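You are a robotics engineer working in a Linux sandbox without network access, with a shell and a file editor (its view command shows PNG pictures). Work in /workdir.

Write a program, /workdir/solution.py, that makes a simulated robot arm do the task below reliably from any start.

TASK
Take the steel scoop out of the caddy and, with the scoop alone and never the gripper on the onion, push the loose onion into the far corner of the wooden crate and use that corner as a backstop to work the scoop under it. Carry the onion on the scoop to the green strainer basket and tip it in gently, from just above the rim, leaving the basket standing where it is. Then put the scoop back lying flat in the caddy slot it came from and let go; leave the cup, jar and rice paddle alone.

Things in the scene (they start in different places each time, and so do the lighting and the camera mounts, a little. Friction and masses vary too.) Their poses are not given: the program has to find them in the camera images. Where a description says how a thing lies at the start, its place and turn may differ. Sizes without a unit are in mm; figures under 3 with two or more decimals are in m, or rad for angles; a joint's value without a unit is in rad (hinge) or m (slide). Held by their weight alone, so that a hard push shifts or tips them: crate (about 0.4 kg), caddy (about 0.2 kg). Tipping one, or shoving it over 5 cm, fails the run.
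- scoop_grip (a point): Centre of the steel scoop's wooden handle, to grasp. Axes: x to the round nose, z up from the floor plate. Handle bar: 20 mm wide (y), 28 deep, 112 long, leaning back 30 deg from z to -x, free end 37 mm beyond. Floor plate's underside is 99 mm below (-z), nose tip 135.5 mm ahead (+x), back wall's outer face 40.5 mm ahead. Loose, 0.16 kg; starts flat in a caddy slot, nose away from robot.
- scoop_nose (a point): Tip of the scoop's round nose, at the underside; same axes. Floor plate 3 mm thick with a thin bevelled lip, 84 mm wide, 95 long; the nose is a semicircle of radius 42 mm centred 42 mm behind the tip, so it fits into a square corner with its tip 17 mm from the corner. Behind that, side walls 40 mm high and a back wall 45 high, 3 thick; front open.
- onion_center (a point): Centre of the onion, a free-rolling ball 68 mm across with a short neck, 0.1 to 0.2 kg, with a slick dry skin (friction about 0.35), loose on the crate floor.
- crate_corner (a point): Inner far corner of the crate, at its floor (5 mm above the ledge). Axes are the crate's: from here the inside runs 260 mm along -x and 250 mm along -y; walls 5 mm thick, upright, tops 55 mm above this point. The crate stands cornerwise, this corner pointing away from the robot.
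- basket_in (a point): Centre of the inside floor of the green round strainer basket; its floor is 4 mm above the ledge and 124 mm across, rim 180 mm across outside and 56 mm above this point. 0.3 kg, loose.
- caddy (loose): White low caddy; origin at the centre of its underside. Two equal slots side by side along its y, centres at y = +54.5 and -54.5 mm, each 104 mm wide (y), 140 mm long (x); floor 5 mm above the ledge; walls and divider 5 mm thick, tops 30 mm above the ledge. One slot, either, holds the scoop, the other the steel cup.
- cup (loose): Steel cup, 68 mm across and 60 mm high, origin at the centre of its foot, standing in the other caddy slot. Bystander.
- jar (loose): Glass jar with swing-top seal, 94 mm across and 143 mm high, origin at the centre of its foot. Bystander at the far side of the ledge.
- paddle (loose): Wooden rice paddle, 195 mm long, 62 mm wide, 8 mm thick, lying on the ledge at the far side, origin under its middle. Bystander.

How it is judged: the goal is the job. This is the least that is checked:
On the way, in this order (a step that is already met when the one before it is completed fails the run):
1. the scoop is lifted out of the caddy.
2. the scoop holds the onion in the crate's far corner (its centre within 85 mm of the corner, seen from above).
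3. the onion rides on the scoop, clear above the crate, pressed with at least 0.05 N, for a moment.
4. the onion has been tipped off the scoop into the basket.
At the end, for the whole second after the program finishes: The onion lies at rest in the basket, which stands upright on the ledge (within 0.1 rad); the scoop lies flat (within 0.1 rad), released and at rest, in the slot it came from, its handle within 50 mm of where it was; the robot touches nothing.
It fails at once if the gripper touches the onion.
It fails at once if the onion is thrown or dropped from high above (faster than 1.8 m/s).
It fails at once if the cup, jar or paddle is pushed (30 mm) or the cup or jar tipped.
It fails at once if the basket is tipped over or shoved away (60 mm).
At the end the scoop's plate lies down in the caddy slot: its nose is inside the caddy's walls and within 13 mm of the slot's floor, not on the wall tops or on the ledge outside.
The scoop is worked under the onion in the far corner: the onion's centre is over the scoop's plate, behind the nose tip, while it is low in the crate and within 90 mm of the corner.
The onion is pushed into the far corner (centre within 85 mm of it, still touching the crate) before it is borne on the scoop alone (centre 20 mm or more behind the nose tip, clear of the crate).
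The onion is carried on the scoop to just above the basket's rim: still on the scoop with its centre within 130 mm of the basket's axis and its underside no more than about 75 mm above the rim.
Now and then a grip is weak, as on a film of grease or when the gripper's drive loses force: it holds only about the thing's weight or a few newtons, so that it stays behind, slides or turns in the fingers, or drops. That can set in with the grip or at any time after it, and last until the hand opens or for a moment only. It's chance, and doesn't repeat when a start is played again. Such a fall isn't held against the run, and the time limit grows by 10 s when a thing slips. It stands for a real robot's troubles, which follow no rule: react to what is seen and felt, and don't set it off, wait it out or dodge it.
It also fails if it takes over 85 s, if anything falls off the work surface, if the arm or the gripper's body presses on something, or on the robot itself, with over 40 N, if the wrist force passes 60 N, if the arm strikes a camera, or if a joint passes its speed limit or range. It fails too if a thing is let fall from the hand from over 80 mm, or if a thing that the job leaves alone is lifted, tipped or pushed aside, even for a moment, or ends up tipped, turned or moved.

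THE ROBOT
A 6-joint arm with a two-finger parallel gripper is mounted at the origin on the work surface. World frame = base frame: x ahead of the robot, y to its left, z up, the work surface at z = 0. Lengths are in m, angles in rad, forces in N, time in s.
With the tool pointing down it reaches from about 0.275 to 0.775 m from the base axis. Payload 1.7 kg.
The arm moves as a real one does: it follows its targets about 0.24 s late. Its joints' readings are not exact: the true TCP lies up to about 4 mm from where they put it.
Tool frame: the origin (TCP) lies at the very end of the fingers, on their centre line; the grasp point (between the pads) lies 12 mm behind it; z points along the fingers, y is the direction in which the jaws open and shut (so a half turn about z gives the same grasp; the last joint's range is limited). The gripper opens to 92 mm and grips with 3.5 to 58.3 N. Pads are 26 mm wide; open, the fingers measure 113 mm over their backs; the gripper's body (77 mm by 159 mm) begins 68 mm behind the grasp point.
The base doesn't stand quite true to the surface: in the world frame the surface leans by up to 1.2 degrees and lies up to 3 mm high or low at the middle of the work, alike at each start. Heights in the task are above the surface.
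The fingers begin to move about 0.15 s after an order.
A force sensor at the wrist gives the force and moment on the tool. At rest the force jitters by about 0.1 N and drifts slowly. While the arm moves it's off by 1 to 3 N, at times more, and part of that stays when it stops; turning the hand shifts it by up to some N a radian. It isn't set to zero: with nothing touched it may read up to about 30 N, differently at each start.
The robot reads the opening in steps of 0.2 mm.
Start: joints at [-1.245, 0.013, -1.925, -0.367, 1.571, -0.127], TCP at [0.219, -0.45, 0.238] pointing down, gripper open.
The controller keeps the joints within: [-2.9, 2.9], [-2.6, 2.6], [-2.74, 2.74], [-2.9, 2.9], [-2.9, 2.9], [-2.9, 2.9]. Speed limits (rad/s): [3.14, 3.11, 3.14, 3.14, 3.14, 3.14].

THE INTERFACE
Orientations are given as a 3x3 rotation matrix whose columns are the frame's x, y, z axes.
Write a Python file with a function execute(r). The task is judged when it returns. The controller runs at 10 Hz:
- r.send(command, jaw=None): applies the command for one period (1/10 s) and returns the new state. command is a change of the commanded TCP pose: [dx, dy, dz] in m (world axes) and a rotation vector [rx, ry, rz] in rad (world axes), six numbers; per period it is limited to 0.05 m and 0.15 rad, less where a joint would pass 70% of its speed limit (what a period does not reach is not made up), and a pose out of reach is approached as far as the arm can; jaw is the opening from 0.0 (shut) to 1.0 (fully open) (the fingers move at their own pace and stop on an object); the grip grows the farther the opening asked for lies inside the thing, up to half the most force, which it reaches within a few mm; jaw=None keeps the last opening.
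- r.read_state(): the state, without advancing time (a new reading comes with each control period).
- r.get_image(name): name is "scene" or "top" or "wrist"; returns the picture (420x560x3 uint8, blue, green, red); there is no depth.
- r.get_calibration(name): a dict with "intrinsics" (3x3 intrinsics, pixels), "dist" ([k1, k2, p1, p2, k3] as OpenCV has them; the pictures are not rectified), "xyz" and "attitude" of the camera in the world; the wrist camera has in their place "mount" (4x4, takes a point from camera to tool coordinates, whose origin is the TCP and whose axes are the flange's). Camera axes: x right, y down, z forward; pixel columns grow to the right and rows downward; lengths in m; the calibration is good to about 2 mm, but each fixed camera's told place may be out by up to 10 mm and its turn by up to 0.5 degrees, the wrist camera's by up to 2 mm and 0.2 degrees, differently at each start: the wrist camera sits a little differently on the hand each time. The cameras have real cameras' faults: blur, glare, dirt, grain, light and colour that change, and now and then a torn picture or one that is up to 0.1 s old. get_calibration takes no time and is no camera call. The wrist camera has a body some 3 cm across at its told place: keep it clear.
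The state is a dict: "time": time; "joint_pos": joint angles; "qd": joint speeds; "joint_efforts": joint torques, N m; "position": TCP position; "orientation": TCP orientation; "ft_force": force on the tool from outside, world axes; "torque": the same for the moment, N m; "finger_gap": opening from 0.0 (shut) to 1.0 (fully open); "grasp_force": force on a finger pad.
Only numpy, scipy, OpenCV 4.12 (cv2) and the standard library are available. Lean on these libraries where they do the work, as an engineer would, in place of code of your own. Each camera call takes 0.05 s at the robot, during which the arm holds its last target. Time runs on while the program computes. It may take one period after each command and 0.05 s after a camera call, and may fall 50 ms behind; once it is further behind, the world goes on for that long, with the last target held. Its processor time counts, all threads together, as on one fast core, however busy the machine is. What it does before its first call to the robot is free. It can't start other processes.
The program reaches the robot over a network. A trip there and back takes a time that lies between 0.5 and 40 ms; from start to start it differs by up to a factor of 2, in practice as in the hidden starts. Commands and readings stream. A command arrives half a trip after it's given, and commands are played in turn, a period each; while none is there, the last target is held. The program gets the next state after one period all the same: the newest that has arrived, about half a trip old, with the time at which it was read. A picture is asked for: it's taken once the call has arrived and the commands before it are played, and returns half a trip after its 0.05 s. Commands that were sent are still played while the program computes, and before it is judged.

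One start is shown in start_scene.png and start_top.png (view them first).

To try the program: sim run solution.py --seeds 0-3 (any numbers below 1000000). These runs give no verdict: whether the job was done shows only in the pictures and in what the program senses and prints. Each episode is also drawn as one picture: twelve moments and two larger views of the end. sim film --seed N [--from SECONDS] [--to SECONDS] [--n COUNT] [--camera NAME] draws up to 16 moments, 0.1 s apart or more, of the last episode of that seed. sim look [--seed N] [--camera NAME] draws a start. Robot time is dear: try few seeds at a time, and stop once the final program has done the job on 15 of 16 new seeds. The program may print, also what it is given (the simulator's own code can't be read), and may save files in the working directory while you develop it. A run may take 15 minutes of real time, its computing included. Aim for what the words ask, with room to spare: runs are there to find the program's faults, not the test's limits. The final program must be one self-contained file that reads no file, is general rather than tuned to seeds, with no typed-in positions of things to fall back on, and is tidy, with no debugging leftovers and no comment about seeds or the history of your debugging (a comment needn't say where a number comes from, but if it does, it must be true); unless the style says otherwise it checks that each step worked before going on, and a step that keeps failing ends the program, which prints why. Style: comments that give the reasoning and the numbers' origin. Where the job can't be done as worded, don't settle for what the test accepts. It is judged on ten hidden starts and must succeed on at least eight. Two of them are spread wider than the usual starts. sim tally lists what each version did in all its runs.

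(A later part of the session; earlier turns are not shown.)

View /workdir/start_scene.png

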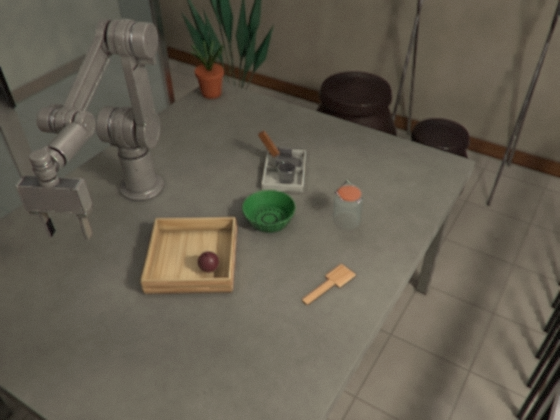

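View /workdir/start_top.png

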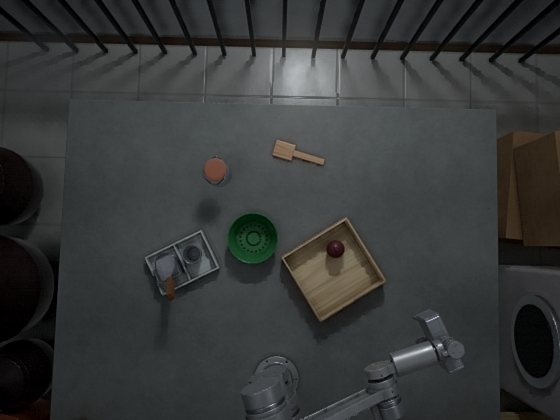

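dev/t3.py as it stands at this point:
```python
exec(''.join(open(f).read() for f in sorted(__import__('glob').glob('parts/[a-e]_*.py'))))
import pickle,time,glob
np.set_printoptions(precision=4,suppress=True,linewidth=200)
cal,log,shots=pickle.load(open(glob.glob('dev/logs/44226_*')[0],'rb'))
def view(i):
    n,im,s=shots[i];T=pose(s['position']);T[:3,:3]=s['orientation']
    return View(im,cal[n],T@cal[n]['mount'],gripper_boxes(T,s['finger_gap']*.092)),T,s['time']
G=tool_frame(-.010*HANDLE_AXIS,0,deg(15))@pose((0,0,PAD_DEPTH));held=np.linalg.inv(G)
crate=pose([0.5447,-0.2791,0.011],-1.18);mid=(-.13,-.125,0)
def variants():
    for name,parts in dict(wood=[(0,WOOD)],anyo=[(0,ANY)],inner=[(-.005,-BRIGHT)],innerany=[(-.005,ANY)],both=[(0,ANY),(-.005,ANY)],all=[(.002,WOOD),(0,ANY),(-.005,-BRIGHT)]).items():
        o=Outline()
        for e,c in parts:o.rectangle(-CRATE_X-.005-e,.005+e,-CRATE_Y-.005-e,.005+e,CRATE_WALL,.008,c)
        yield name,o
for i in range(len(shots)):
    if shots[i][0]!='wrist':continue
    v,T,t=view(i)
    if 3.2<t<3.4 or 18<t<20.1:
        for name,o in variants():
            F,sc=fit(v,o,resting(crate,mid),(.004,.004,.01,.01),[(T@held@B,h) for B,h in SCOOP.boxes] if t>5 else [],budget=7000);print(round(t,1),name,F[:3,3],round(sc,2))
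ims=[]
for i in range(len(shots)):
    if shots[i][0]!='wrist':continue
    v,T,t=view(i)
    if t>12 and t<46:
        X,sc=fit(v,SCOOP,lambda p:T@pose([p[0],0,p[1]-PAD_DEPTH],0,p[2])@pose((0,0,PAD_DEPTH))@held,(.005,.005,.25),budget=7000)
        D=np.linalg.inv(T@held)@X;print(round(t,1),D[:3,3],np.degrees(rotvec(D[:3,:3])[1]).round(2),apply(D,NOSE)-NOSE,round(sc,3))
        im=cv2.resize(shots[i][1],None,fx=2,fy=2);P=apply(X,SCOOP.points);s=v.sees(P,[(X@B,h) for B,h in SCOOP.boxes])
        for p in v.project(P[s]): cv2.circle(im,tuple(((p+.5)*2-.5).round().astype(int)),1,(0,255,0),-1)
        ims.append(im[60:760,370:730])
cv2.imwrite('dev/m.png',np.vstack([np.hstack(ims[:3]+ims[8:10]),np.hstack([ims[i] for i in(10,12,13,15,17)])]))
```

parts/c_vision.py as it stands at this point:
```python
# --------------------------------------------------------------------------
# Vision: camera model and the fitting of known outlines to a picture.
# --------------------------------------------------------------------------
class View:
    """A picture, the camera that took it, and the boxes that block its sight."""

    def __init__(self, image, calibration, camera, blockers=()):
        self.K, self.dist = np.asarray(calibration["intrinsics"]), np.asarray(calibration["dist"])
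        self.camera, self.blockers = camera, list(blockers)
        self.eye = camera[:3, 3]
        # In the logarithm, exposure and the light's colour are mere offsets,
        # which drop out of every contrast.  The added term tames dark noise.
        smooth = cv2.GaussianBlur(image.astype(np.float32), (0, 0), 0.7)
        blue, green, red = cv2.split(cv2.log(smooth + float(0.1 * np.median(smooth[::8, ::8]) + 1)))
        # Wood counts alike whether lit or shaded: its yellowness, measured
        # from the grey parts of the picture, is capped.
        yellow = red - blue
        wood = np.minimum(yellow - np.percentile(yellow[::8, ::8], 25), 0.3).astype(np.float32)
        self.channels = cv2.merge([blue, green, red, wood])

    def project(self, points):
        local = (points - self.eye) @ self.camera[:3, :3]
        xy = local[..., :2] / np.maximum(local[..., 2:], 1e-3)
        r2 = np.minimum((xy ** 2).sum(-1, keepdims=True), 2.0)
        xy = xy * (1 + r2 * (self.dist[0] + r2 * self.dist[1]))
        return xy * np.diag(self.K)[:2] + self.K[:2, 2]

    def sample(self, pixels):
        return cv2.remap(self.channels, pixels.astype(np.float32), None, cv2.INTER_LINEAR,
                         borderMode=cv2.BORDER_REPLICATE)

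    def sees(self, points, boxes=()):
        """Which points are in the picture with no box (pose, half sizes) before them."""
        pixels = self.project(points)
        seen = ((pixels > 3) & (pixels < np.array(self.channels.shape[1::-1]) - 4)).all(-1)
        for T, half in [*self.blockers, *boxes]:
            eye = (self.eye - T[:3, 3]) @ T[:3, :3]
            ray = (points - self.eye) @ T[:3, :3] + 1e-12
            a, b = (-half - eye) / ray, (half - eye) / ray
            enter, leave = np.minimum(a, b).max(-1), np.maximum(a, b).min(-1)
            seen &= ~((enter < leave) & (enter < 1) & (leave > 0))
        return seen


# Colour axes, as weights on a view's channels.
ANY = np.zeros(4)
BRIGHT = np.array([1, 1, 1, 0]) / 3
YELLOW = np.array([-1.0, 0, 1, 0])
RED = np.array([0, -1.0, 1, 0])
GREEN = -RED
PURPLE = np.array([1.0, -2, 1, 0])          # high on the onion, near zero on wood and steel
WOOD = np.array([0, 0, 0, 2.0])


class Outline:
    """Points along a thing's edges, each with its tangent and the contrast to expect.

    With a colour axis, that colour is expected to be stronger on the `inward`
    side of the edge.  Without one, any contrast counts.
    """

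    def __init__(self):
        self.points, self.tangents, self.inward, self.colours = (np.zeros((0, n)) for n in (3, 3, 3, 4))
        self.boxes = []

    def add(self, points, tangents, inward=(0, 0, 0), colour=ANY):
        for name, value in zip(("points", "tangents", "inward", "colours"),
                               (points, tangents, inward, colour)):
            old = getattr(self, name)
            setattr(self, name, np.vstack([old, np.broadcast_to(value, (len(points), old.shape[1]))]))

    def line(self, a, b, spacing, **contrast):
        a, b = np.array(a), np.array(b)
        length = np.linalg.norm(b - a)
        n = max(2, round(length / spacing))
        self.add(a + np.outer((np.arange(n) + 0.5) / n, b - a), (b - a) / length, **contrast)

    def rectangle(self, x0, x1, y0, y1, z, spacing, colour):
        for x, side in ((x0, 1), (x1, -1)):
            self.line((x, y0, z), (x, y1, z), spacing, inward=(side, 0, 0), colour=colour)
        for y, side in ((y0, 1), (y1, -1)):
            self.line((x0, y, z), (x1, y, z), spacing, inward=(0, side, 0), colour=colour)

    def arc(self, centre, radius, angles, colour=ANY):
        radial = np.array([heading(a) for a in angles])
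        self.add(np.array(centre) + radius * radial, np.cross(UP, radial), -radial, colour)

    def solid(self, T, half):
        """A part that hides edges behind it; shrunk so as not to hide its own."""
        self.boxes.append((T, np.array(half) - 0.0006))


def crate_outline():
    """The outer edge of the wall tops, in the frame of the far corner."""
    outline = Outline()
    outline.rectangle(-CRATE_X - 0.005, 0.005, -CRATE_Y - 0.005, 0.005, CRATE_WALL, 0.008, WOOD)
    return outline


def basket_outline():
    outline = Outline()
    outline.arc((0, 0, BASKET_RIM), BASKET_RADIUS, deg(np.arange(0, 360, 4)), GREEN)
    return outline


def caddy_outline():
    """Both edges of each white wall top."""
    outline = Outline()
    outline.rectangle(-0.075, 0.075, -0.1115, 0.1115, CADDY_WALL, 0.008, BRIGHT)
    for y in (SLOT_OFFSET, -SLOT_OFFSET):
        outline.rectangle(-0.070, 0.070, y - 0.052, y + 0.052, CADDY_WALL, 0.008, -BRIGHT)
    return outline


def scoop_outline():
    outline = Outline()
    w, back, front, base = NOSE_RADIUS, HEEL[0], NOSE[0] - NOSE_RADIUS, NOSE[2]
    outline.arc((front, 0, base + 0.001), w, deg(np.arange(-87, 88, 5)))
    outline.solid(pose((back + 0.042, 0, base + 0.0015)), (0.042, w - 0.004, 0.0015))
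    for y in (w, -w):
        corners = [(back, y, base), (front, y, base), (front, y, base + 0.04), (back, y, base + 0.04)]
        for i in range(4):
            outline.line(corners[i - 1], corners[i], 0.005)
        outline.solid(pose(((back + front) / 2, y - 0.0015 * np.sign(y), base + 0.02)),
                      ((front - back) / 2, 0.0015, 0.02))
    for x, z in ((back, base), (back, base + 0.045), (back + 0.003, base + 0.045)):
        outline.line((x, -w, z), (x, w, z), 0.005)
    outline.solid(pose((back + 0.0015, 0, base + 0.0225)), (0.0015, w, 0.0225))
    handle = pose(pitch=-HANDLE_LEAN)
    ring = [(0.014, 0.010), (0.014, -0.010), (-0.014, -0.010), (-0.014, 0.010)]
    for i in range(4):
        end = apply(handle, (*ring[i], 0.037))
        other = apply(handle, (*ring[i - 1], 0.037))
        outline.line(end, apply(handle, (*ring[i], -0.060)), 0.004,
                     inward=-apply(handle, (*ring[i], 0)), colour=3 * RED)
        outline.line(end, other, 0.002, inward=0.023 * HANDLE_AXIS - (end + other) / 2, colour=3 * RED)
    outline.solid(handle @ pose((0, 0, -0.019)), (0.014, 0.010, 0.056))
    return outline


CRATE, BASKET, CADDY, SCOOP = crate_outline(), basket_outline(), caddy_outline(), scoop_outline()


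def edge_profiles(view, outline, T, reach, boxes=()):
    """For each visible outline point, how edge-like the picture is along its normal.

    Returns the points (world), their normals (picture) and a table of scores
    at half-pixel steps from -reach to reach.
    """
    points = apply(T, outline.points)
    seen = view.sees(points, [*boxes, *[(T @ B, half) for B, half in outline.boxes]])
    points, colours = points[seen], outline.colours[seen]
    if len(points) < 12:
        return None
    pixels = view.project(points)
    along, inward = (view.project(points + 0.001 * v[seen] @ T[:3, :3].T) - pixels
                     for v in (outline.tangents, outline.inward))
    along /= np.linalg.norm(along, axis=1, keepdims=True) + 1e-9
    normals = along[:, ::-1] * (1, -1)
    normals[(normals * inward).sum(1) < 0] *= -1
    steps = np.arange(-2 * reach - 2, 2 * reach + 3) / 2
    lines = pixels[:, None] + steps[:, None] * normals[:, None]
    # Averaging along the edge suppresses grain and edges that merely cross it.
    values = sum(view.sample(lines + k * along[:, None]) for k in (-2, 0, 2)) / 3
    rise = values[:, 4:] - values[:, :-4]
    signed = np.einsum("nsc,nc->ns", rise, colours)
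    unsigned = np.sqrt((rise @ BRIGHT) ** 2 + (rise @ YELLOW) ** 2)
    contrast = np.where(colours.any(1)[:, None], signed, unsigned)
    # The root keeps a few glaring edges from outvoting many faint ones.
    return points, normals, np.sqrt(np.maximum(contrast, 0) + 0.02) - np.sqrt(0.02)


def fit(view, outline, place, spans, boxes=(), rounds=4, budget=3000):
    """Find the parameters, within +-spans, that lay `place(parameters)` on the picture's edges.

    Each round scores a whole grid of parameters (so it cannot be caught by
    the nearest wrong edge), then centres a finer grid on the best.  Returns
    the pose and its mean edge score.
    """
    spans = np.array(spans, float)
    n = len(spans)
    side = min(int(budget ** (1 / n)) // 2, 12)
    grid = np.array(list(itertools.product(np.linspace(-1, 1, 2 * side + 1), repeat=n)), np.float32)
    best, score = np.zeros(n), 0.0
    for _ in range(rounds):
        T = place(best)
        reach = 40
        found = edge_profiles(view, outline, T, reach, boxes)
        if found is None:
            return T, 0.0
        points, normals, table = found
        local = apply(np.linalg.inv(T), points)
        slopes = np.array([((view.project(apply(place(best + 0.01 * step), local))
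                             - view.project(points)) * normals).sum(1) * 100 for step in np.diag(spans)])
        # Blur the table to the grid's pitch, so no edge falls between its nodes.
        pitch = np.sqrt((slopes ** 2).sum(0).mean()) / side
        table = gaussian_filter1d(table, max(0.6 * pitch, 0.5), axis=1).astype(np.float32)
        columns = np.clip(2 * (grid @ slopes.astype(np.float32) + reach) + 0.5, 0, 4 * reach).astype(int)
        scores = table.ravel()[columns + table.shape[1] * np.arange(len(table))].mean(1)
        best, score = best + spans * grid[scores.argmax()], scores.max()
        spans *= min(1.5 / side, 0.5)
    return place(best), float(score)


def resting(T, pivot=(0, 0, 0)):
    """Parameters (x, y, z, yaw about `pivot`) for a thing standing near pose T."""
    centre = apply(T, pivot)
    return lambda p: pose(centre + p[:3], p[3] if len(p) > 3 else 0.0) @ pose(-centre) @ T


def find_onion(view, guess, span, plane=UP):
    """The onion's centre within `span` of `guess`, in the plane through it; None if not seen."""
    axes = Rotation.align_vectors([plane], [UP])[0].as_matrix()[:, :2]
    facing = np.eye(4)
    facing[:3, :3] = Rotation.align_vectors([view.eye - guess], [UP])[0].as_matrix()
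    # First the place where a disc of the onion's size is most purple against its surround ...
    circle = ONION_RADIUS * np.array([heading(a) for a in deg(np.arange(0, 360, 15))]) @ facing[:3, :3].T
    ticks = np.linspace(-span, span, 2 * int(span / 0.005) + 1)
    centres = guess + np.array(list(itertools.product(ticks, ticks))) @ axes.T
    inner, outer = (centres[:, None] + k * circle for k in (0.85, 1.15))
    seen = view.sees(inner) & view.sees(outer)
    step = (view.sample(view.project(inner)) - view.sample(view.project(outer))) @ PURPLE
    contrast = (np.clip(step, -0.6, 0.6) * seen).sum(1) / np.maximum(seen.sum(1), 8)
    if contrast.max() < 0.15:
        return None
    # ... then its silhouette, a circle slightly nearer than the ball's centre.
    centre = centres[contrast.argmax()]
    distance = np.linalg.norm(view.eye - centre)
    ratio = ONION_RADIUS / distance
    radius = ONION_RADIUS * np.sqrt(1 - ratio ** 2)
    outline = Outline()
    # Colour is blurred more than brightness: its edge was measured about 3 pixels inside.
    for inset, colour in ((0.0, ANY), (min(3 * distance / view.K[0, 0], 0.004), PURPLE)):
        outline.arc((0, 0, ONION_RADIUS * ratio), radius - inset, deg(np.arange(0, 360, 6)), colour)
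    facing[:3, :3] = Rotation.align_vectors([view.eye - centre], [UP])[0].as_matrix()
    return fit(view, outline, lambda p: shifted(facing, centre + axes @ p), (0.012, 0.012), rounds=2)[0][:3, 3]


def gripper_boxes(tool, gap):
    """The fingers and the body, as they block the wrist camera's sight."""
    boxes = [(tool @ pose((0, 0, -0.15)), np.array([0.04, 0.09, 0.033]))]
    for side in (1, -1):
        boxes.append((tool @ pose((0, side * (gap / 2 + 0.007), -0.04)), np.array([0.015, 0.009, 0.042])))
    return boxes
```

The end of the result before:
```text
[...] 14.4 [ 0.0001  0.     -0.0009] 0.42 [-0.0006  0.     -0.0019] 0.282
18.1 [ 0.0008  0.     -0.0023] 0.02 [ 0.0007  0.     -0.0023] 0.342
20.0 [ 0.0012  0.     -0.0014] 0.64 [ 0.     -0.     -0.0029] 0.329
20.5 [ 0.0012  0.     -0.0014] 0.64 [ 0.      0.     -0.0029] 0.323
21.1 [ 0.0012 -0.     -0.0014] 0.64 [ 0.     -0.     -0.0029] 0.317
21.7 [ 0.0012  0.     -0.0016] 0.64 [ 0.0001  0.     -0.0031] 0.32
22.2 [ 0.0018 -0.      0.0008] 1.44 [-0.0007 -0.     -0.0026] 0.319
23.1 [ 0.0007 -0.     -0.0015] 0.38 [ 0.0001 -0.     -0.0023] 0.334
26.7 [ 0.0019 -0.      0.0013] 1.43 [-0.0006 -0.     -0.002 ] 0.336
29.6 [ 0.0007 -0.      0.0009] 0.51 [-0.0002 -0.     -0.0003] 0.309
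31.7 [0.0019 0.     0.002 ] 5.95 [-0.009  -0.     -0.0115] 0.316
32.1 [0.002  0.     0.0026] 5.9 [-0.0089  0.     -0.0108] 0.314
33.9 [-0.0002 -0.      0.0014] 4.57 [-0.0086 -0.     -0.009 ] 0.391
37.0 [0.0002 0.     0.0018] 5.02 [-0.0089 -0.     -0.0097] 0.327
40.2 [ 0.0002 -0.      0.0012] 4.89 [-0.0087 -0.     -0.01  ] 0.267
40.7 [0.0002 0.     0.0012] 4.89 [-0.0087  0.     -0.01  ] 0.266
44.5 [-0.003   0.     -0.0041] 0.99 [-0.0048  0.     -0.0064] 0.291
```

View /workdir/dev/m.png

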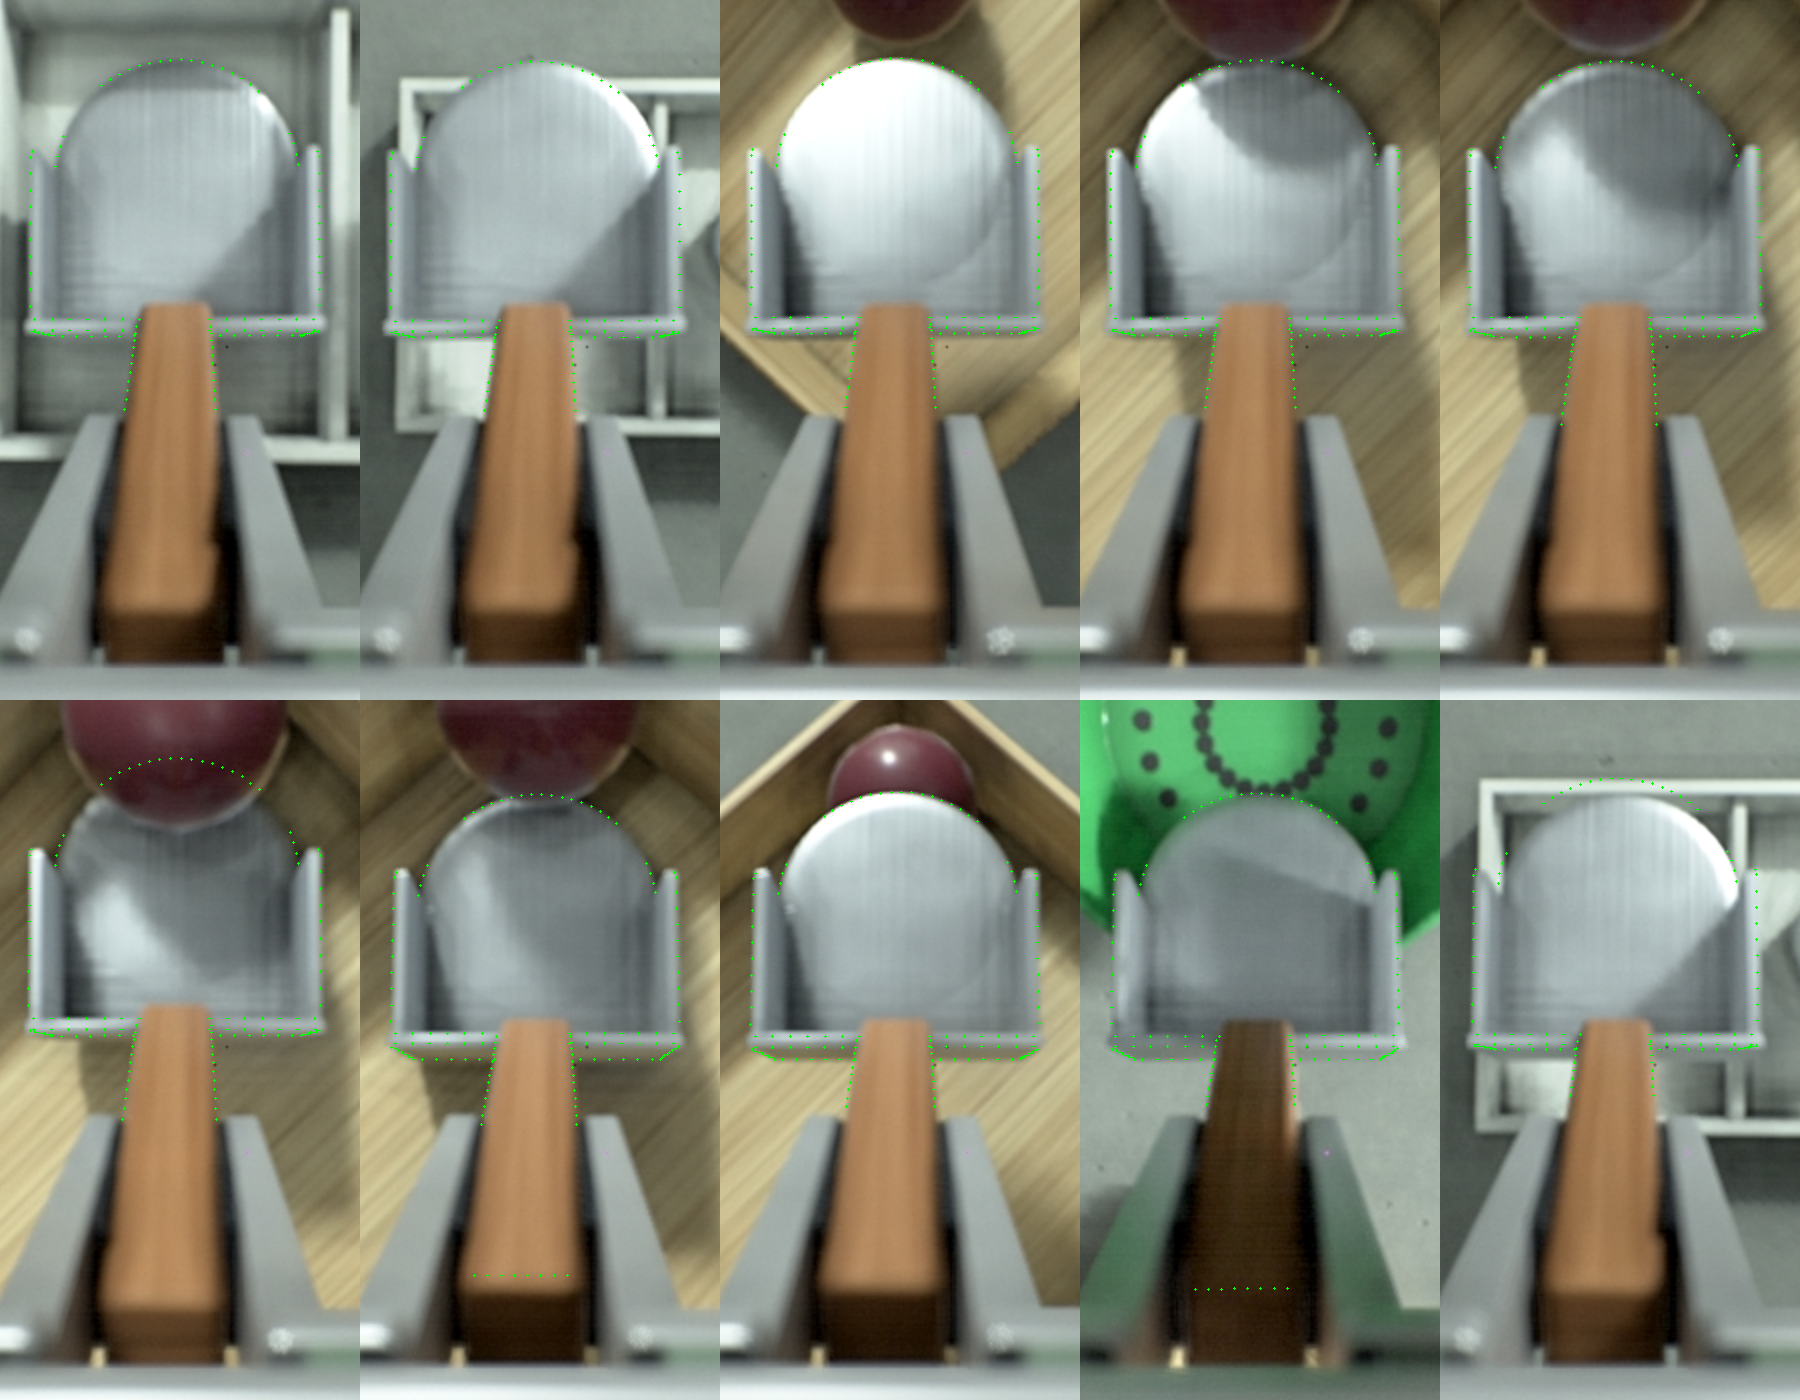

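```bash
cd /workdir; python3 - <<'E'
src=open('dev/t3.py').read(); exec(src[:src.index('for i in range(len(shots))')])
o=dict(variants())['all']
crate=pose([0.5455,-0.2812,0.003],-1.18); C=pose(crate[:3,3],-1.18+np.pi/4)
for i in range(len(shots)):
    if shots[i][0]!='wrist':continue
    v,T,t=view(i)
    if 18<t<34:
        F,sc=fit(v,o,lambda p:resting(crate,mid)(np.array([p[0],p[1],0,p[2]])),(.03,.03,.05),[(T@held@B,h) for B,h in SCOOP.boxes],budget=7000)
        on=find_onion(v,apply(T@held,NOSE)*[1,1,0]+[0,0,.038],.05)
        print(round(t,1),apply(np.linalg.inv(C),F[:3,3]),round(sc,2),'nose',apply(np.linalg.inv(C)@T@held,NOSE),'onion',apply(np.linalg.inv(C),on))
E
sim film --seed 11 --from 27.5 --to 33.5 --n 16 --camera wrist
```

```text
18.1 [0.0006 0.0002 0.    ] 0.35 nose [-0.1693  0.0249  0.0935] onion [-0.1198  0.025   0.035 ]
20.0 [0.0007 0.0003 0.    ] 0.34 nose [-0.1691  0.0243  0.016 ] onion [-0.1205  0.0252  0.035 ]
20.5 [ 0.0028 -0.0005  0.    ] 0.33 nose [-0.1568  0.0211  0.0149] onion [-0.1174  0.0245  0.035 ]
21.1 [ 0.0029 -0.0005  0.    ] 0.33 nose [-0.1359  0.0162  0.0156] onion [-0.1041  0.0259  0.035 ]
21.7 [ 0.0025 -0.0004  0.    ] 0.33 nose [-0.1162  0.0114  0.0156] onion [-0.0882  0.0279  0.035 ]
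22.2 [ 0.0022 -0.0001  0.    ] 0.32 nose [-0.0966  0.0063  0.0153] onion [-0.0688  0.0302  0.035 ]
23.1 [0.001  0.0002 0.    ] 0.32 nose [-0.0754  0.0014  0.0157] onion [-0.0479  0.0019  0.035 ]
26.7 [0.0009 0.0004 0.    ] 0.31 nose [-0.0754  0.0014  0.001 ] onion [-0.045   0.0016  0.035 ]
29.6 [ 0.0373 -0.0043  0.    ] 0.18 nose [-0.0206  0.0014  0.0019] onion [-0.0121  0.0013  0.035 ]
31.7 [ 0.0371 -0.0002  0.    ] 0.35 nose [-0.022   0.0015  0.0264] onion [-0.0024  0.0015  0.035 ]
32.1 [ 0.0371 -0.0002  0.    ] 0.35 nose [-0.0222  0.0013  0.0262] onion [-0.0024  0.0014  0.035 ]
33.9 [0.026  0.0185 0.    ] 0.22 nose [-0.0403  0.0014  0.1083] onion [-0.0153  0.0005  0.035 ]
picture: /workdir/pics/part_0_11.png
```

```bash
cd /workdir; python3 - <<'E'
p='parts/c_vision.py'; s=open(p).read()
s=s.replace('''        self.channels = cv2.merge([blue, green, red, wood])
''','''        self.channels = cv2.merge([blue, green, red, wood])
        self.neutral = np.percentile(self.channels[::8, ::8] @ PURPLE, 75)     # grey's purpleness
''')
s=s.replace('''    step = (view.sample(view.project(inner)) - view.sample(view.project(outer))) @ PURPLE
    contrast = (np.clip(step, -0.6, 0.6) * seen).sum(1) / np.maximum(seen.sum(1), 8)
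    if contrast.max() < 0.15:''','''    inner, outer = (np.clip(view.sample(view.project(ring)) @ PURPLE - view.neutral, 0, 0.5)
                    for ring in (inner, outer))
    contrast = ((inner - outer) * seen).sum(1) / np.maximum(seen.sum(1), 8)
    if contrast.max() < 0.08:''').replace("for k in (0.85, 1.15))","for k in (0.8, 1.15))")
s=s.replace('''    """The outer edge of the wall tops, in the frame of the far corner."""
    outline = Outline()
    outline.rectangle(-CRATE_X - 0.005, 0.005, -CRATE_Y - 0.005, 0.005, CRATE_WALL, 0.008, WOOD)
''','''    """The wall tops, in the frame of the far corner: colour finds them, brightness pins them."""
    outline = Outline()
    # The blurred colour edge lies about 2 mm outside the 5 mm wall.
    for out, colour in ((0.007, WOOD), (0.005, ANY), (0.0, -BRIGHT)):
        outline.rectangle(-CRATE_X - out, out, -CRATE_Y - out, out, CRATE_WALL, 0.012, colour)
''')
s=s.replace('''    outline.solid(handle @ pose((0, 0, -0.019))''','''    outline.line(apply(handle, (0.014, -0.01, 0.037)), apply(handle, (0.014, 0.01, 0.037)), 0.002)
    # The handle's foot pokes through the back wall.
    outline.line(apply(handle, (0.014, -0.01, -0.075)), apply(handle, (0.014, 0.01, -0.075)), 0.002,
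                 inward=HANDLE_AXIS, colour=3 * RED)
    outline.solid(handle @ pose((0, 0, -0.019))''')
s=s.replace("(tool @ pose((0, 0, -0.15)), np.array([0.04, 0.09, 0.033]))","(tool @ pose((0, 0, -0.15)), np.array([0.04, 0.09, 0.028]))")
s=s.replace("(gap / 2 + 0.007), -0.04)), np.array([0.015, 0.009, 0.042])","(gap / 2 + 0.009), -0.04)), np.array([0.014, 0.008, 0.041])")
open(p,'w').write(s)
E
cat > parts/f_job.py <<'E'
# --------------------------------------------------------------------------
# The job.
# --------------------------------------------------------------------------
GRASP_POINT = -0.010 * HANDLE_AXIS          # a little low on the handle: less leverage on the pads
CRATE_MIDDLE = np.array([-CRATE_X / 2, -CRATE_Y / 2, 0])
SEAT = np.array([HEEL[0] + 0.003 + ONION_RADIUS, 0, HEEL[2] + 0.003 + ONION_RADIUS])   # onion at the back wall
# Points round the plate's underside, for clearance checks.
RIM = np.array([(x, y, HEEL[2]) for x in np.linspace(HEEL[0], NOSE[0] - NOSE_RADIUS, 4)
                for y in (-NOSE_RADIUS, NOSE_RADIUS)]
               + [NOSE + NOSE_RADIUS * (heading(a) - (1, 0, 0)) for a in deg([-60, -30, 0, 30, 60])])
CRUISE = 0.095          # underside above the ledge in transit: 30 mm over cup, basket and crate
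PUSH_HEIGHT = 0.007     # lip above the crate floor: it rolls the onion along and cannot get under it
PUSH_END = 0.075        # nose from the corner: the cornered onion's centre is at 48 mm, the lip meets it 20 behind
THRUST_END = 0.019      # the nose would meet the walls at 17 mm
WEDGE_PITCH = deg(3)    # as flat as is safe for the lip, not the heel, to be lowest
CARRY_PITCH = deg(-11)  # nose up: holds the onion at the back wall up to 1.9 m/s^2
POUR_PITCH = deg(24)    # above the skin's friction angle (19 deg), in case the neck stops it rolling
ABOARD = 0.018          # onion's centre this far behind the tip: past the bevel, on the flat plate


class Slip(Exception):
    """The scoop has moved in the fingers, or left them."""


class Job:
    def __init__(self, robot):
        self.arm = Arm(robot)
        self.held = None                    # the scoop in the tool frame, while it is gripped
        self.delivered = False

    def say(self, text):
        print(f"{self.arm.state['time']:5.1f} s  {text}")

    # ---- Finding things ---------------------------------------------------

    def view_of(self, point, yaw, distance):
        self.arm.move(self.arm.viewpoint(point, yaw, distance), swing=True, speed=0.45)
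        self.arm.settle()
        return self.arm.look(frames=3)

    def corner_frame(self):
        """At the far corner's floor, x along the diagonal and out of the crate."""
        return self.crate @ pose(yaw=np.pi / 4)

    def survey(self):
        """Rough places from above; then each from the wrist, which shares the arm's errors."""
        self.crate, basket, caddy, self.slot = overview(self.arm.look("top", 3))

        view = self.view_of(apply(self.crate, CRATE_MIDDLE) + CRATE_WALL * UP,
                            bearing(self.corner_frame()[:3, 0]), 0.43)
        self.crate, score = fit(view, CRATE, resting(self.crate, CRATE_MIDDLE),
                                (0.03, 0.03, 0.015, 0.06), budget=15000, rounds=5)
        require(score > 0.2, "the wrist camera does not find the crate")
        self.crate_start = self.crate
        self.onion = find_onion(view, apply(self.crate, CRATE_MIDDLE) + ONION_RADIUS * UP, 0.14)
        require(self.onion is not None, "no onion in the crate")

        view = self.view_of(basket[:3, 3] + BASKET_RIM * UP, bearing(basket[:3, 3]), 0.36)
        basket, score = fit(view, BASKET, resting(basket), (0.03, 0.03, 0.025))
        require(score > 0.2, "the wrist camera does not find the basket")

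        guess = in_slot(caddy, self.slot)
        view = self.view_scoop(guess)
        self.caddy, score = fit(view, CADDY, resting(caddy), (0.03, 0.03, 0.015, 0.06), budget=30000, rounds=5)
        require(score > 0.2, "the wrist camera does not find the caddy")
        self.scoop = self.fit_scoop(view, in_slot(self.caddy, self.slot))
        require(self.scoop is not None, "no scoop in the caddy")
        self.home = in_slot(self.caddy, self.slot)

        # The basket's soft colour edge tells its height badly: take that from the ledge.
        self.basket = basket[:3, 3] * (1, 1, 0) + (self.ledge(basket[:3, 3]) + 0.004) * UP
        # The more the hand leans, the better the camera sees past the nose, but the further the
        # wrist swings back towards the base when the nose is raised in a near corner.
        self.lean = next((lean for lean in deg([15, 10, 5]) if reachable(*(
            self.corner_pose(-THRUST_END - 0.01, 0, z, CARRY_PITCH) @ self.grasp(lean)
            for z in (0.02, 0.06, 0.11)))), 0.0)
        self.say("found the crate, onion, basket and scoop")

    def ledge(self, point):
        """The ledge's height, interpolated between where the crate and the caddy stand."""
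        a, b = apply(self.crate_start, CRATE_MIDDLE) - FLOOR * UP, self.caddy[:3, 3]
        share = (point - a)[:2] @ (b - a)[:2] / flat_norm(b - a) ** 2
        return a[2] + share * (b[2] - a[2])

    def view_scoop(self, guess):
        """Look from just above the handle's end, along the way the fingers will come."""
        tools = [guess @ tool_frame(0.085 * HANDLE_AXIS + (0.01, 0, 0.005), 0, lean) for lean in deg([25, 15, 5, -5])]
        tool = next((T for T in tools if passable(path(self.arm.goal, T, swing=True))), None)
        require(tool is not None, "the scoop is out of reach")
        self.arm.move(tool, swing=True, speed=0.45)
        self.arm.settle()
        return self.arm.look(frames=3)

    def fit_scoop(self, view, guess):
        """The scoop standing flat near `guess`, or None."""
        scoop, score = fit(view, SCOOP, resting(guess, (0.07, 0, 0)), (0.025, 0.015, 0.001, 0.15),
                           budget=7000, rounds=5)
        if DEBUG: self.say(f"scoop {scoop[:3,3]} {score:.3f}")
        return scoop if score > 0.2 else None

    def track_crate(self, view):
        """Follow the crate, which slides a little when pushed."""
        place = resting(self.crate)
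        crate, score = fit(view, CRATE, lambda p: place(np.array([p[0], p[1], 0, p[2]])), (0.025, 0.025, 0.05),
                           self.scoop_boxes(), budget=7000)
        if score > 0.22:
            self.crate = crate
        if DEBUG: self.say(f"crate shift {self.crate[:3,3]-self.crate_start[:3,3]} {score:.3f}")
        return flat_norm(self.crate[:3, 3] - self.crate_start[:3, 3])

    def onion_on_floor(self, view, near, span):
        onion = find_onion(view, near * (1, 1, 0) + (self.crate[2, 3] + ONION_RADIUS) * UP, span)
        if onion is not None:
            self.onion = onion
        return onion is not None

    def onion_depth(self, view):
        """How far the onion's centre is behind the nose tip; -inf if it is not seen there."""
        scoop = self.arm.tool() @ self.held
        onion = find_onion(view, apply(scoop, SEAT + (0.035, 0, 0)), 0.045, scoop[:3, 2])
        if DEBUG: self.say(f"onion {None if onion is None else apply(np.linalg.inv(scoop), onion)-NOSE}")
        return -np.inf if onion is None else NOSE[0] - apply(np.linalg.inv(scoop), onion)[0]

    # ---- Holding the scoop ------------------------------------------------

    @staticmethod
    def grasp(lean):
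        """The tool in the scoop's frame."""
        return tool_frame(GRASP_POINT, 0, lean) @ pose((0, 0, PAD_DEPTH))

    def scoop_boxes(self):
        return [] if self.held is None else [(self.arm.tool() @ self.held @ T, half) for T, half in SCOOP.boxes]

    def scoop_goal(self):
        return self.arm.goal @ self.held

    def tool_for(self, scoop):
        return scoop @ np.linalg.inv(self.held)

    def route(self, scoop, swing=False):
        return path(self.arm.goal, self.tool_for(scoop), apply(self.held, NOSE), swing)

    def carry(self, scoop, swing=False, glance=0, **limits):
        """Move the held scoop to a pose, checking the hold every `glance` periods."""
        for i, tool in enumerate(self.arm.waypoints(self.route(scoop, swing), **limits), 1):
            self.arm.step(tool)
            if glance and i % glance == 0:
                self.check_hold()

    def watch_grip(self):
        """Run every period: the handle is 20 mm wide and a sound grip reads 29 N."""
        if self.arm.gap() < 0.014 or self.arm.state["grasp_force"] < 12:
            raise Slip("the grip is gone or weak")
        require(np.linalg.norm(self.arm.state["ft_force"] - self.free_force) < 25, "the scoop hit something")

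    def fit_hold(self, view, spans, turn=0.0, slide=0.0, **effort):
        """Between flat pads the scoop can only turn about the jaw axis and slide in their plane."""
        tool, pads = self.arm.tool(), pose((0, 0, -PAD_DEPTH))

        def place(p):
            return tool @ pads @ pose((p[0], 0, p[1] + slide), pitch=-p[2] - turn) @ np.linalg.inv(pads) @ self.held
        scoop, score = fit(view, SCOOP, place, spans, **effort)
        return score, np.linalg.inv(tool) @ scoop

    def measure_hold(self, view):
        """The scoop in the tool frame, wherever in the fingers it may have gone."""
        effort = dict(rounds=1, budget=800)
        trials = [(self.fit_hold(view, (0.008, 0.009, 0.1), turn, slide, **effort)[0], turn, slide)
                  for turn in deg(np.arange(-20, 61, 10)) for slide in (0, 0.015, 0.03)]
        fits = [self.fit_hold(view, (0.008, 0.009, 0.1), turn, slide) for _, turn, slide in sorted(trials)[-4:]]
        score, held = max(fits, key=lambda f: f[0])
        # Edges behind the scoop can mimic a shift, so the old hold is favoured.
        kept = self.fit_hold(view, (0.001, 0.001, 0.01), rounds=1)[0]
        if DEBUG: self.say(f"measure {score:.3f} kept {kept:.3f} {self.hold_change(held):.4f}")
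        return held if score > 1.08 * kept else self.held

    def hold_change(self, held):
        return np.linalg.norm(apply(held, NOSE) - apply(self.held, NOSE))

    def check_hold(self):
        """Look at the scoop in the hand; raise Slip if it has moved.  Returns the view."""
        view = self.arm.look()
        score, held = self.fit_hold(view, (0.003, 0.003, 0.15), rounds=2, budget=2500)
        if DEBUG > 1: self.say(f"hold {score:.3f} {apply(held, NOSE) - apply(self.held, NOSE)}")
        if score < 0.22 or self.hold_change(held) > 0.006:
            self.arm.settle()
            view = self.arm.look(frames=3)
            if self.hold_change(self.measure_hold(view)) > 0.006:
                raise Slip("the scoop has moved in the fingers")
        return view

    def pick_up(self):
        """Grip the scoop where it stands flat."""
        arm = self.arm
        lean = next((lean for lean in self.lean - deg([0, 5, 10, 15])
                     if reachable(self.scoop @ self.grasp(lean))), None)
        require(lean is not None, "the scoop is out of reach")
        tool = self.scoop @ self.grasp(lean)
        # The handle's end is 55 mm up the fingers' way in; 60 mm of opening leaves 20 each side.
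        arm.step(gap=0.06)
        arm.move(shifted(tool, self.scoop[:3, :3] @ (0.06 * HANDLE_AXIS)))
        arm.move(tool, speed=0.15)
        arm.settle()
        self.free_force = arm.force(2)
        arm.wait(7, gap=0.0)
        self.held = np.linalg.inv(self.grasp(lean))
        arm.watch = self.watch_grip
        self.check_hold()

    def touch_down(self, travel):
        """Lower until the scoop is felt to touch, and stay there.  False if it never does."""
        arm = self.arm
        arm.settle()
        free, start = arm.force()[2], arm.goal
        sag = arm.tool()[2, 3] - start[2, 3]
        # At 6 mm/s the force reading is good to about 0.4 N.
        for depth in np.arange(0, travel, 0.0006):
            arm.step(shifted(start, -depth * UP))
            if arm.state["ft_force"][2] - free > 1.2:
                # The command is ahead of the arm by its lag: take that back.
                arm.step(shifted(start, (arm.tool()[2, 3] - sag - start[2, 3]) * UP))
                arm.wait(2)
                if DEBUG: self.say(f"touch {arm.goal[2,3]-start[2,3]:.4f} {arm.force(2)[2]-free:.2f}")
                return True
        return False

    def lift(self):
        """Straight up to cruising height."""
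        scoop = self.scoop_goal()
        rise = self.ledge(scoop[:3, 3]) + CRUISE - apply(scoop, RIM)[:, 2].min()
        if rise > 0.005:
            self.carry(shifted(scoop, rise * UP), speed=0.15, glance=5)

    def let_go(self):
        """Open, and draw the fingers off along the handle."""
        handle = self.scoop_goal()[:3, :3] @ HANDLE_AXIS
        self.scoop, self.held, self.arm.watch = self.scoop_goal(), None, None
        self.arm.wait(5, gap=0.06)
        self.arm.move(shifted(self.arm.goal, 0.05 * handle + 0.03 * UP), speed=0.2)

    # ---- The onion --------------------------------------------------------

    def corner_pose(self, x, y, z, pitch):
        """The scoop pointing at the far corner, its nose tip given in the corner frame."""
        return self.corner_frame() @ scoop_frame((x, y, z), 0, pitch)

    def fits_in_crate(self, scoop, margin=0.005):
        x, y, z = apply(np.linalg.inv(self.crate) @ scoop, RIM).T
        inside = (abs(x + CRATE_X / 2) < CRATE_X / 2 - margin) & (abs(y + CRATE_Y / 2) < CRATE_Y / 2 - margin)
        return (inside | (z > CRATE_WALL + 0.01)).all()

    def push_pose(self, x, onion_y, start, pitch):
        """The scoop with its nose at x along the push: it flattens out and closes on the diagonal."""
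        room = 0.8 * max(-PUSH_END - x, 0)
        share = np.clip((-PUSH_END - x) / max(-PUSH_END - start, 0.02), 0, 1)
        # Keeping a little outside the onion steers it towards the diagonal.
        return self.corner_pose(x, np.clip(1.3 * onion_y, -room, room), PUSH_HEIGHT,
                                WEDGE_PITCH + (pitch - WEDGE_PITCH) * np.sqrt(share))

    def plan_push(self):
        """Where the push starts, and the least pitch with which arm and scoop have room."""
        x, y, _ = apply(np.linalg.inv(self.corner_frame()), self.onion)
        start = x - ONION_RADIUS - 0.012
        for pitch in deg(np.arange(12, 50, 4)):
            poses = [self.push_pose(s, y, start, pitch) for s in np.linspace(start, -PUSH_END, 8)]
            tools = [self.tool_for(S) for S in poses]
            if all(map(self.fits_in_crate, poses)) and reachable(*tools, shifted(tools[0], CRUISE * UP)):
                return start, y, pitch
        raise Failure("there is no room to get the scoop behind the onion")

    def get_behind_onion(self):
        self.lift()
        for _ in range(3):
            start, y, pitch = self.plan_push()
            entry, expected = self.push_pose(start, y, start, pitch), self.onion
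            self.carry(shifted(entry, (CRUISE - FLOOR - PUSH_HEIGHT) * UP), swing=True, glance=8, speed=0.45)
            self.arm.settle()
            view = self.check_hold()
            self.track_crate(view)
            require(self.onion_on_floor(view, apply(self.crate, CRATE_MIDDLE), 0.15), "the onion is not in the crate")
            if flat_norm(self.onion - expected) < 0.008:
                self.carry(entry, speed=0.14)
                return start, y, pitch
        raise Failure("the onion does not lie still")

    def push_to_corner(self):
        """Roll the onion into the far corner, watching it.  True if it got there."""
        x, y, pitch = self.get_behind_onion()
        start, onion_y = x, y
        while x < -PUSH_END:
            for _ in range(4):
                x = min(x + 0.005, -PUSH_END)
                y += np.clip(onion_y - y, -0.003, 0.003)
                self.arm.step(self.tool_for(self.push_pose(x, y, start, pitch)))
            if self.onion_on_floor(self.check_hold(), self.onion, 0.05):
                onion_x, onion_y, _ = apply(np.linalg.inv(self.corner_frame()), self.onion)
                if DEBUG: self.say(f"push {x:.3f} {y:.3f} onion {onion_x:.3f} {onion_y:.3f}")
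                if onion_x < x - 0.015:
                    return False            # it has slipped past the nose
        require(self.touch_down(PUSH_HEIGHT + 0.012), "the crate's floor was not felt")
        # The touch tells the floor's height better than the camera did.
        self.floor = apply(np.linalg.inv(self.crate) @ self.scoop_goal(), NOSE)[2]
        self.onion_on_floor(self.check_hold(), self.onion, 0.05)
        return flat_norm(self.onion - self.crate[:3, 3]) < 0.07

    def work_under(self):
        """Slide the plate under the cornered onion.  True if the onion is aboard.

        Wedging the onion up takes about as much force as the crate's friction
        gives, so a slow push drags the crate along.  In a brisk stroke the
        crate's inertia holds it for the instant that is needed.
        """
        for _ in range(2):
            route = self.route(self.corner_pose(-THRUST_END, 0, self.floor, WEDGE_PITCH))
            self.arm.step(route(0.5))
            self.arm.step(route(1.0))
            self.arm.settle()
            view = self.check_hold()
            shift = self.track_crate(view)
            depth = self.onion_depth(view)
            if depth > ABOARD or shift > 0.025:
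                break
            if depth < 0.008:               # still on the bevel: take a new run-up
                self.carry(self.corner_pose(-PUSH_END, 0, self.floor, WEDGE_PITCH), speed=0.1)
        require(depth > 0.008 or shift < 0.025, "the crate slides away instead of holding the onion")
        return depth > 0.008

    def raise_nose(self):
        """Rock back on the heel so that the onion rolls to the back wall.  True if it did."""
        scoop = self.scoop_goal()
        nose = apply(scoop, NOSE)
        rise = 0.003 + (NOSE[0] - HEEL[0]) * np.sin(-CARRY_PITCH)
        self.carry(scoop_frame(nose + rise * UP, bearing(scoop[:3, 0]), CARRY_PITCH), speed=0.1)
        self.arm.settle()
        for _ in range(4):
            if self.onion_depth(self.check_hold()) > NOSE_RADIUS:      # between the side walls
                return True
            self.arm.wait(2)
        return False

    def load_onion(self):
        for _ in range(3):
            if self.push_to_corner() and self.work_under() and self.raise_nose():
                self.say("the onion is on the scoop")
                return
            self.say("the onion is not on the scoop; trying again")
            self.back_out()
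        raise Failure("the onion would not go on the scoop")

    def back_out(self):
        """Draw back nose down, low over the floor, so that the onion stays in the crate."""
        x, y, _ = apply(np.linalg.inv(self.corner_frame()) @ self.scoop_goal(), NOSE)
        self.carry(self.corner_pose(min(x, -0.1), y, PUSH_HEIGHT, POUR_PITCH), speed=0.1)
        self.arm.wait(3)
        self.onion_on_floor(self.check_hold(), self.onion, 0.08)

    def pour_poses(self, yaw):
        """Over the basket: arriving, level just above the rim, and tipped.

        The nose stops short of the middle, leaving the onion room to drop in
        ahead of it; tipped, the plate still clears the rim by about 10 mm.
        """
        nose = self.basket + BASKET_RIM * UP - 0.010 * heading(yaw)
        arrive = CRUISE - 0.004 - BASKET_RIM + (NOSE[0] - HEEL[0]) * np.sin(-CARRY_PITCH)
        return [scoop_frame(nose + z * UP, yaw, pitch)
                for z, pitch in ((arrive, CARRY_PITCH), (0.014, deg(-2)), (-0.022, POUR_PITCH))]

    def deliver(self):
        scoop = self.scoop_goal()
        # Away from the crate's walls while rising.
        self.carry(shifted(scoop, -0.008 * heading(bearing(scoop[:3, 0])) + (CRUISE - FLOOR) * UP), speed=0.15)
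        require(self.onion_depth(self.check_hold()) > NOSE_RADIUS, "the onion fell off the scoop")
        # A near basket can only be reached from the side, with the handle towards the crate.
        for turn in deg(np.arange(0, 101, 10)):
            arrive, level, tipped = self.pour_poses(bearing(self.basket) + turn)
            if passable(self.route(arrive, True)) and reachable(self.tool_for(level), self.tool_for(tipped)):
                break
        self.carry(arrive, swing=True, speed=0.3, acceleration=0.6)
        self.check_hold()
        self.carry(level, speed=0.1)
        self.carry(tipped, speed=0.1, acceleration=0.25)
        for _ in range(5):
            self.arm.wait(4)
            view = self.check_hold()
            if self.onion_in_basket(view):
                self.delivered = True
                self.say("the onion is in the basket")
                return
        raise Failure("the onion is not seen in the basket")

    def onion_in_basket(self, view):
        view.blockers += self.scoop_boxes()
        onion = find_onion(view, self.basket + ONION_RADIUS * UP, 0.05)
        if DEBUG: self.say(f"in basket {None if onion is None else onion-self.basket}")
        return onion is not None and flat_norm(onion - self.basket) < 0.06

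    # ---- Putting the scoop back -------------------------------------------

    def put_back(self):
        self.lift()
        self.carry(shifted(self.home, (CRUISE - FLOOR) * UP), swing=True, glance=8, speed=0.45)
        self.check_hold()
        self.carry(shifted(self.home, 0.006 * UP), speed=0.14)
        self.check_hold()
        require(self.touch_down(0.016), "the slot's floor was not felt")
        self.let_go()
        scoop = self.fit_scoop(self.view_scoop(self.home), self.home)
        require(scoop is not None, "the scoop is not seen in its slot")
        self.say("the scoop is back in its slot")

    def run(self):
        self.survey()
        self.pick_up()
        self.load_onion()
        self.deliver()
        self.put_back()


def execute(r):
    job = Job(r)
    try:
        job.run()
    except (Failure, Slip) as reason:
        job.say(f"stopping: {reason}")
        job.arm.watch = None
        for _ in range(6):
            job.arm.wait(3); job.arm.look(); job.arm.look("scene")
E
cat > dev/mk.sh <<'E'
cd /workdir; (cat parts/[a-f]_*.py; echo "DEBUG=${1:-1}"; [ -n "$2" ] && cat $2; cat dev/wrap.py) > dev/run.py
E
sh dev/mk.sh 2; sim run dev/run.py --seeds 11
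```

```text
seed 11: ran (40.53 s, 1.32 s of it while the program computed)
  peaks (forces smoothed over 0.04 s; joint_speed as a share of its limit): {'wrist_N': 5.52, 'joint_speed': 0.43}
  printed:
      7.9 s  scoop [0.3643 0.3821 0.0957] 0.321
      7.9 s  found the crate, onion, basket and scoop
     11.1 s  hold 0.317 [-0.0008  0.     -0.0006]
     11.7 s  hold 0.321 [-0.0008 -0.     -0.0011]
     12.3 s  hold 0.304 [-0.0009 -0.     -0.0019]
     13.1 s  hold 0.342 [-0.0003  0.     -0.0011]
     14.0 s  hold 0.317 [ 0.0006  0.     -0.0004]
     14.9 s  hold 0.338 [-0.0003  0.     -0.0021]
     15.3 s  hold 0.317 [-0.0003 -0.     -0.0011]
     15.3 s  crate shift [ 0.0007 -0.0017  0.    ] 0.335
     16.9 s  hold 0.310 [-0.0011  0.      0.0003]
     16.9 s  push -0.148 0.024 onion -0.118 0.025
     17.4 s  hold 0.308 [-0.0004 -0.     -0.0015]
     17.4 s  push -0.128 0.025 onion -0.109 0.024
     17.9 s  hold 0.317 [-0.0004  0.     -0.0015]
     17.9 s  push -0.108 0.024 onion -0.092 0.022
     18.3 s  hold 0.312 [-0.0007 -0.     -0.0011]
     18.3 s  push -0.088 0.022 onion -0.068 0.016
     18.8 s  hold 0.314 [-0.0007 -0.     -0.0012]
     18.8 s  push -0.075 0.016 onion -0.049 0.000
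     22.1 s  touch -0.0092 4.72
     22.2 s  hold 0.312 [-0.0004 -0.     -0.0008]
     23.2 s  hold 0.318 [ 0.0014 -0.     -0.0036]
     23.2 s  crate shift [0.0022 0.0003 0.    ] 0.339
     23.2 s  onion [-0.0293  0.0027  0.037 ]
     24.8 s  hold 0.312 [-0.0008 -0.     -0.001 ]
     24.8 s  onion [-0.0525 -0.0046  0.037 ]
     24.8 s  the onion is on the scoop
     25.8 s  hold 0.277 [-0.0005  0.     -0.0009]
     25.8 s  onion [-0.0542 -0.0042  0.037 ]
     28.1 s  hold 0.302 [ 0.0004  0.     -0.0022]
     30.2 s  hold 0.339 [-0.0001  0.     -0.0018]
     30.2 s  in basket [0.0214 0.023  0.034 ]
     30.2 s  the onion is in the basket
     30.7 s  hold 0.332 [-0.0001 -0.     -0.0018]
     31.8 s  hold 0.325 [ 0.0004 -0.     -0.0018]
     32.6 s  hold 0.290 [-0.0006 -0.     -0.0011]
     33.6 s  hold 0.311 [-0.0008  0.     -0.0006]
     36.3 s  touch -0.0072 5.54
     39.1 s  scoop [0.3507 0.3798 0.0978] 0.320
     39.1 s  the scoop is back in its slot
    log /workdir/dev/logs/44226_19111.pkl
seed 11 drawn, picture: /workdir/pics/film_7_11.png
1 run
```

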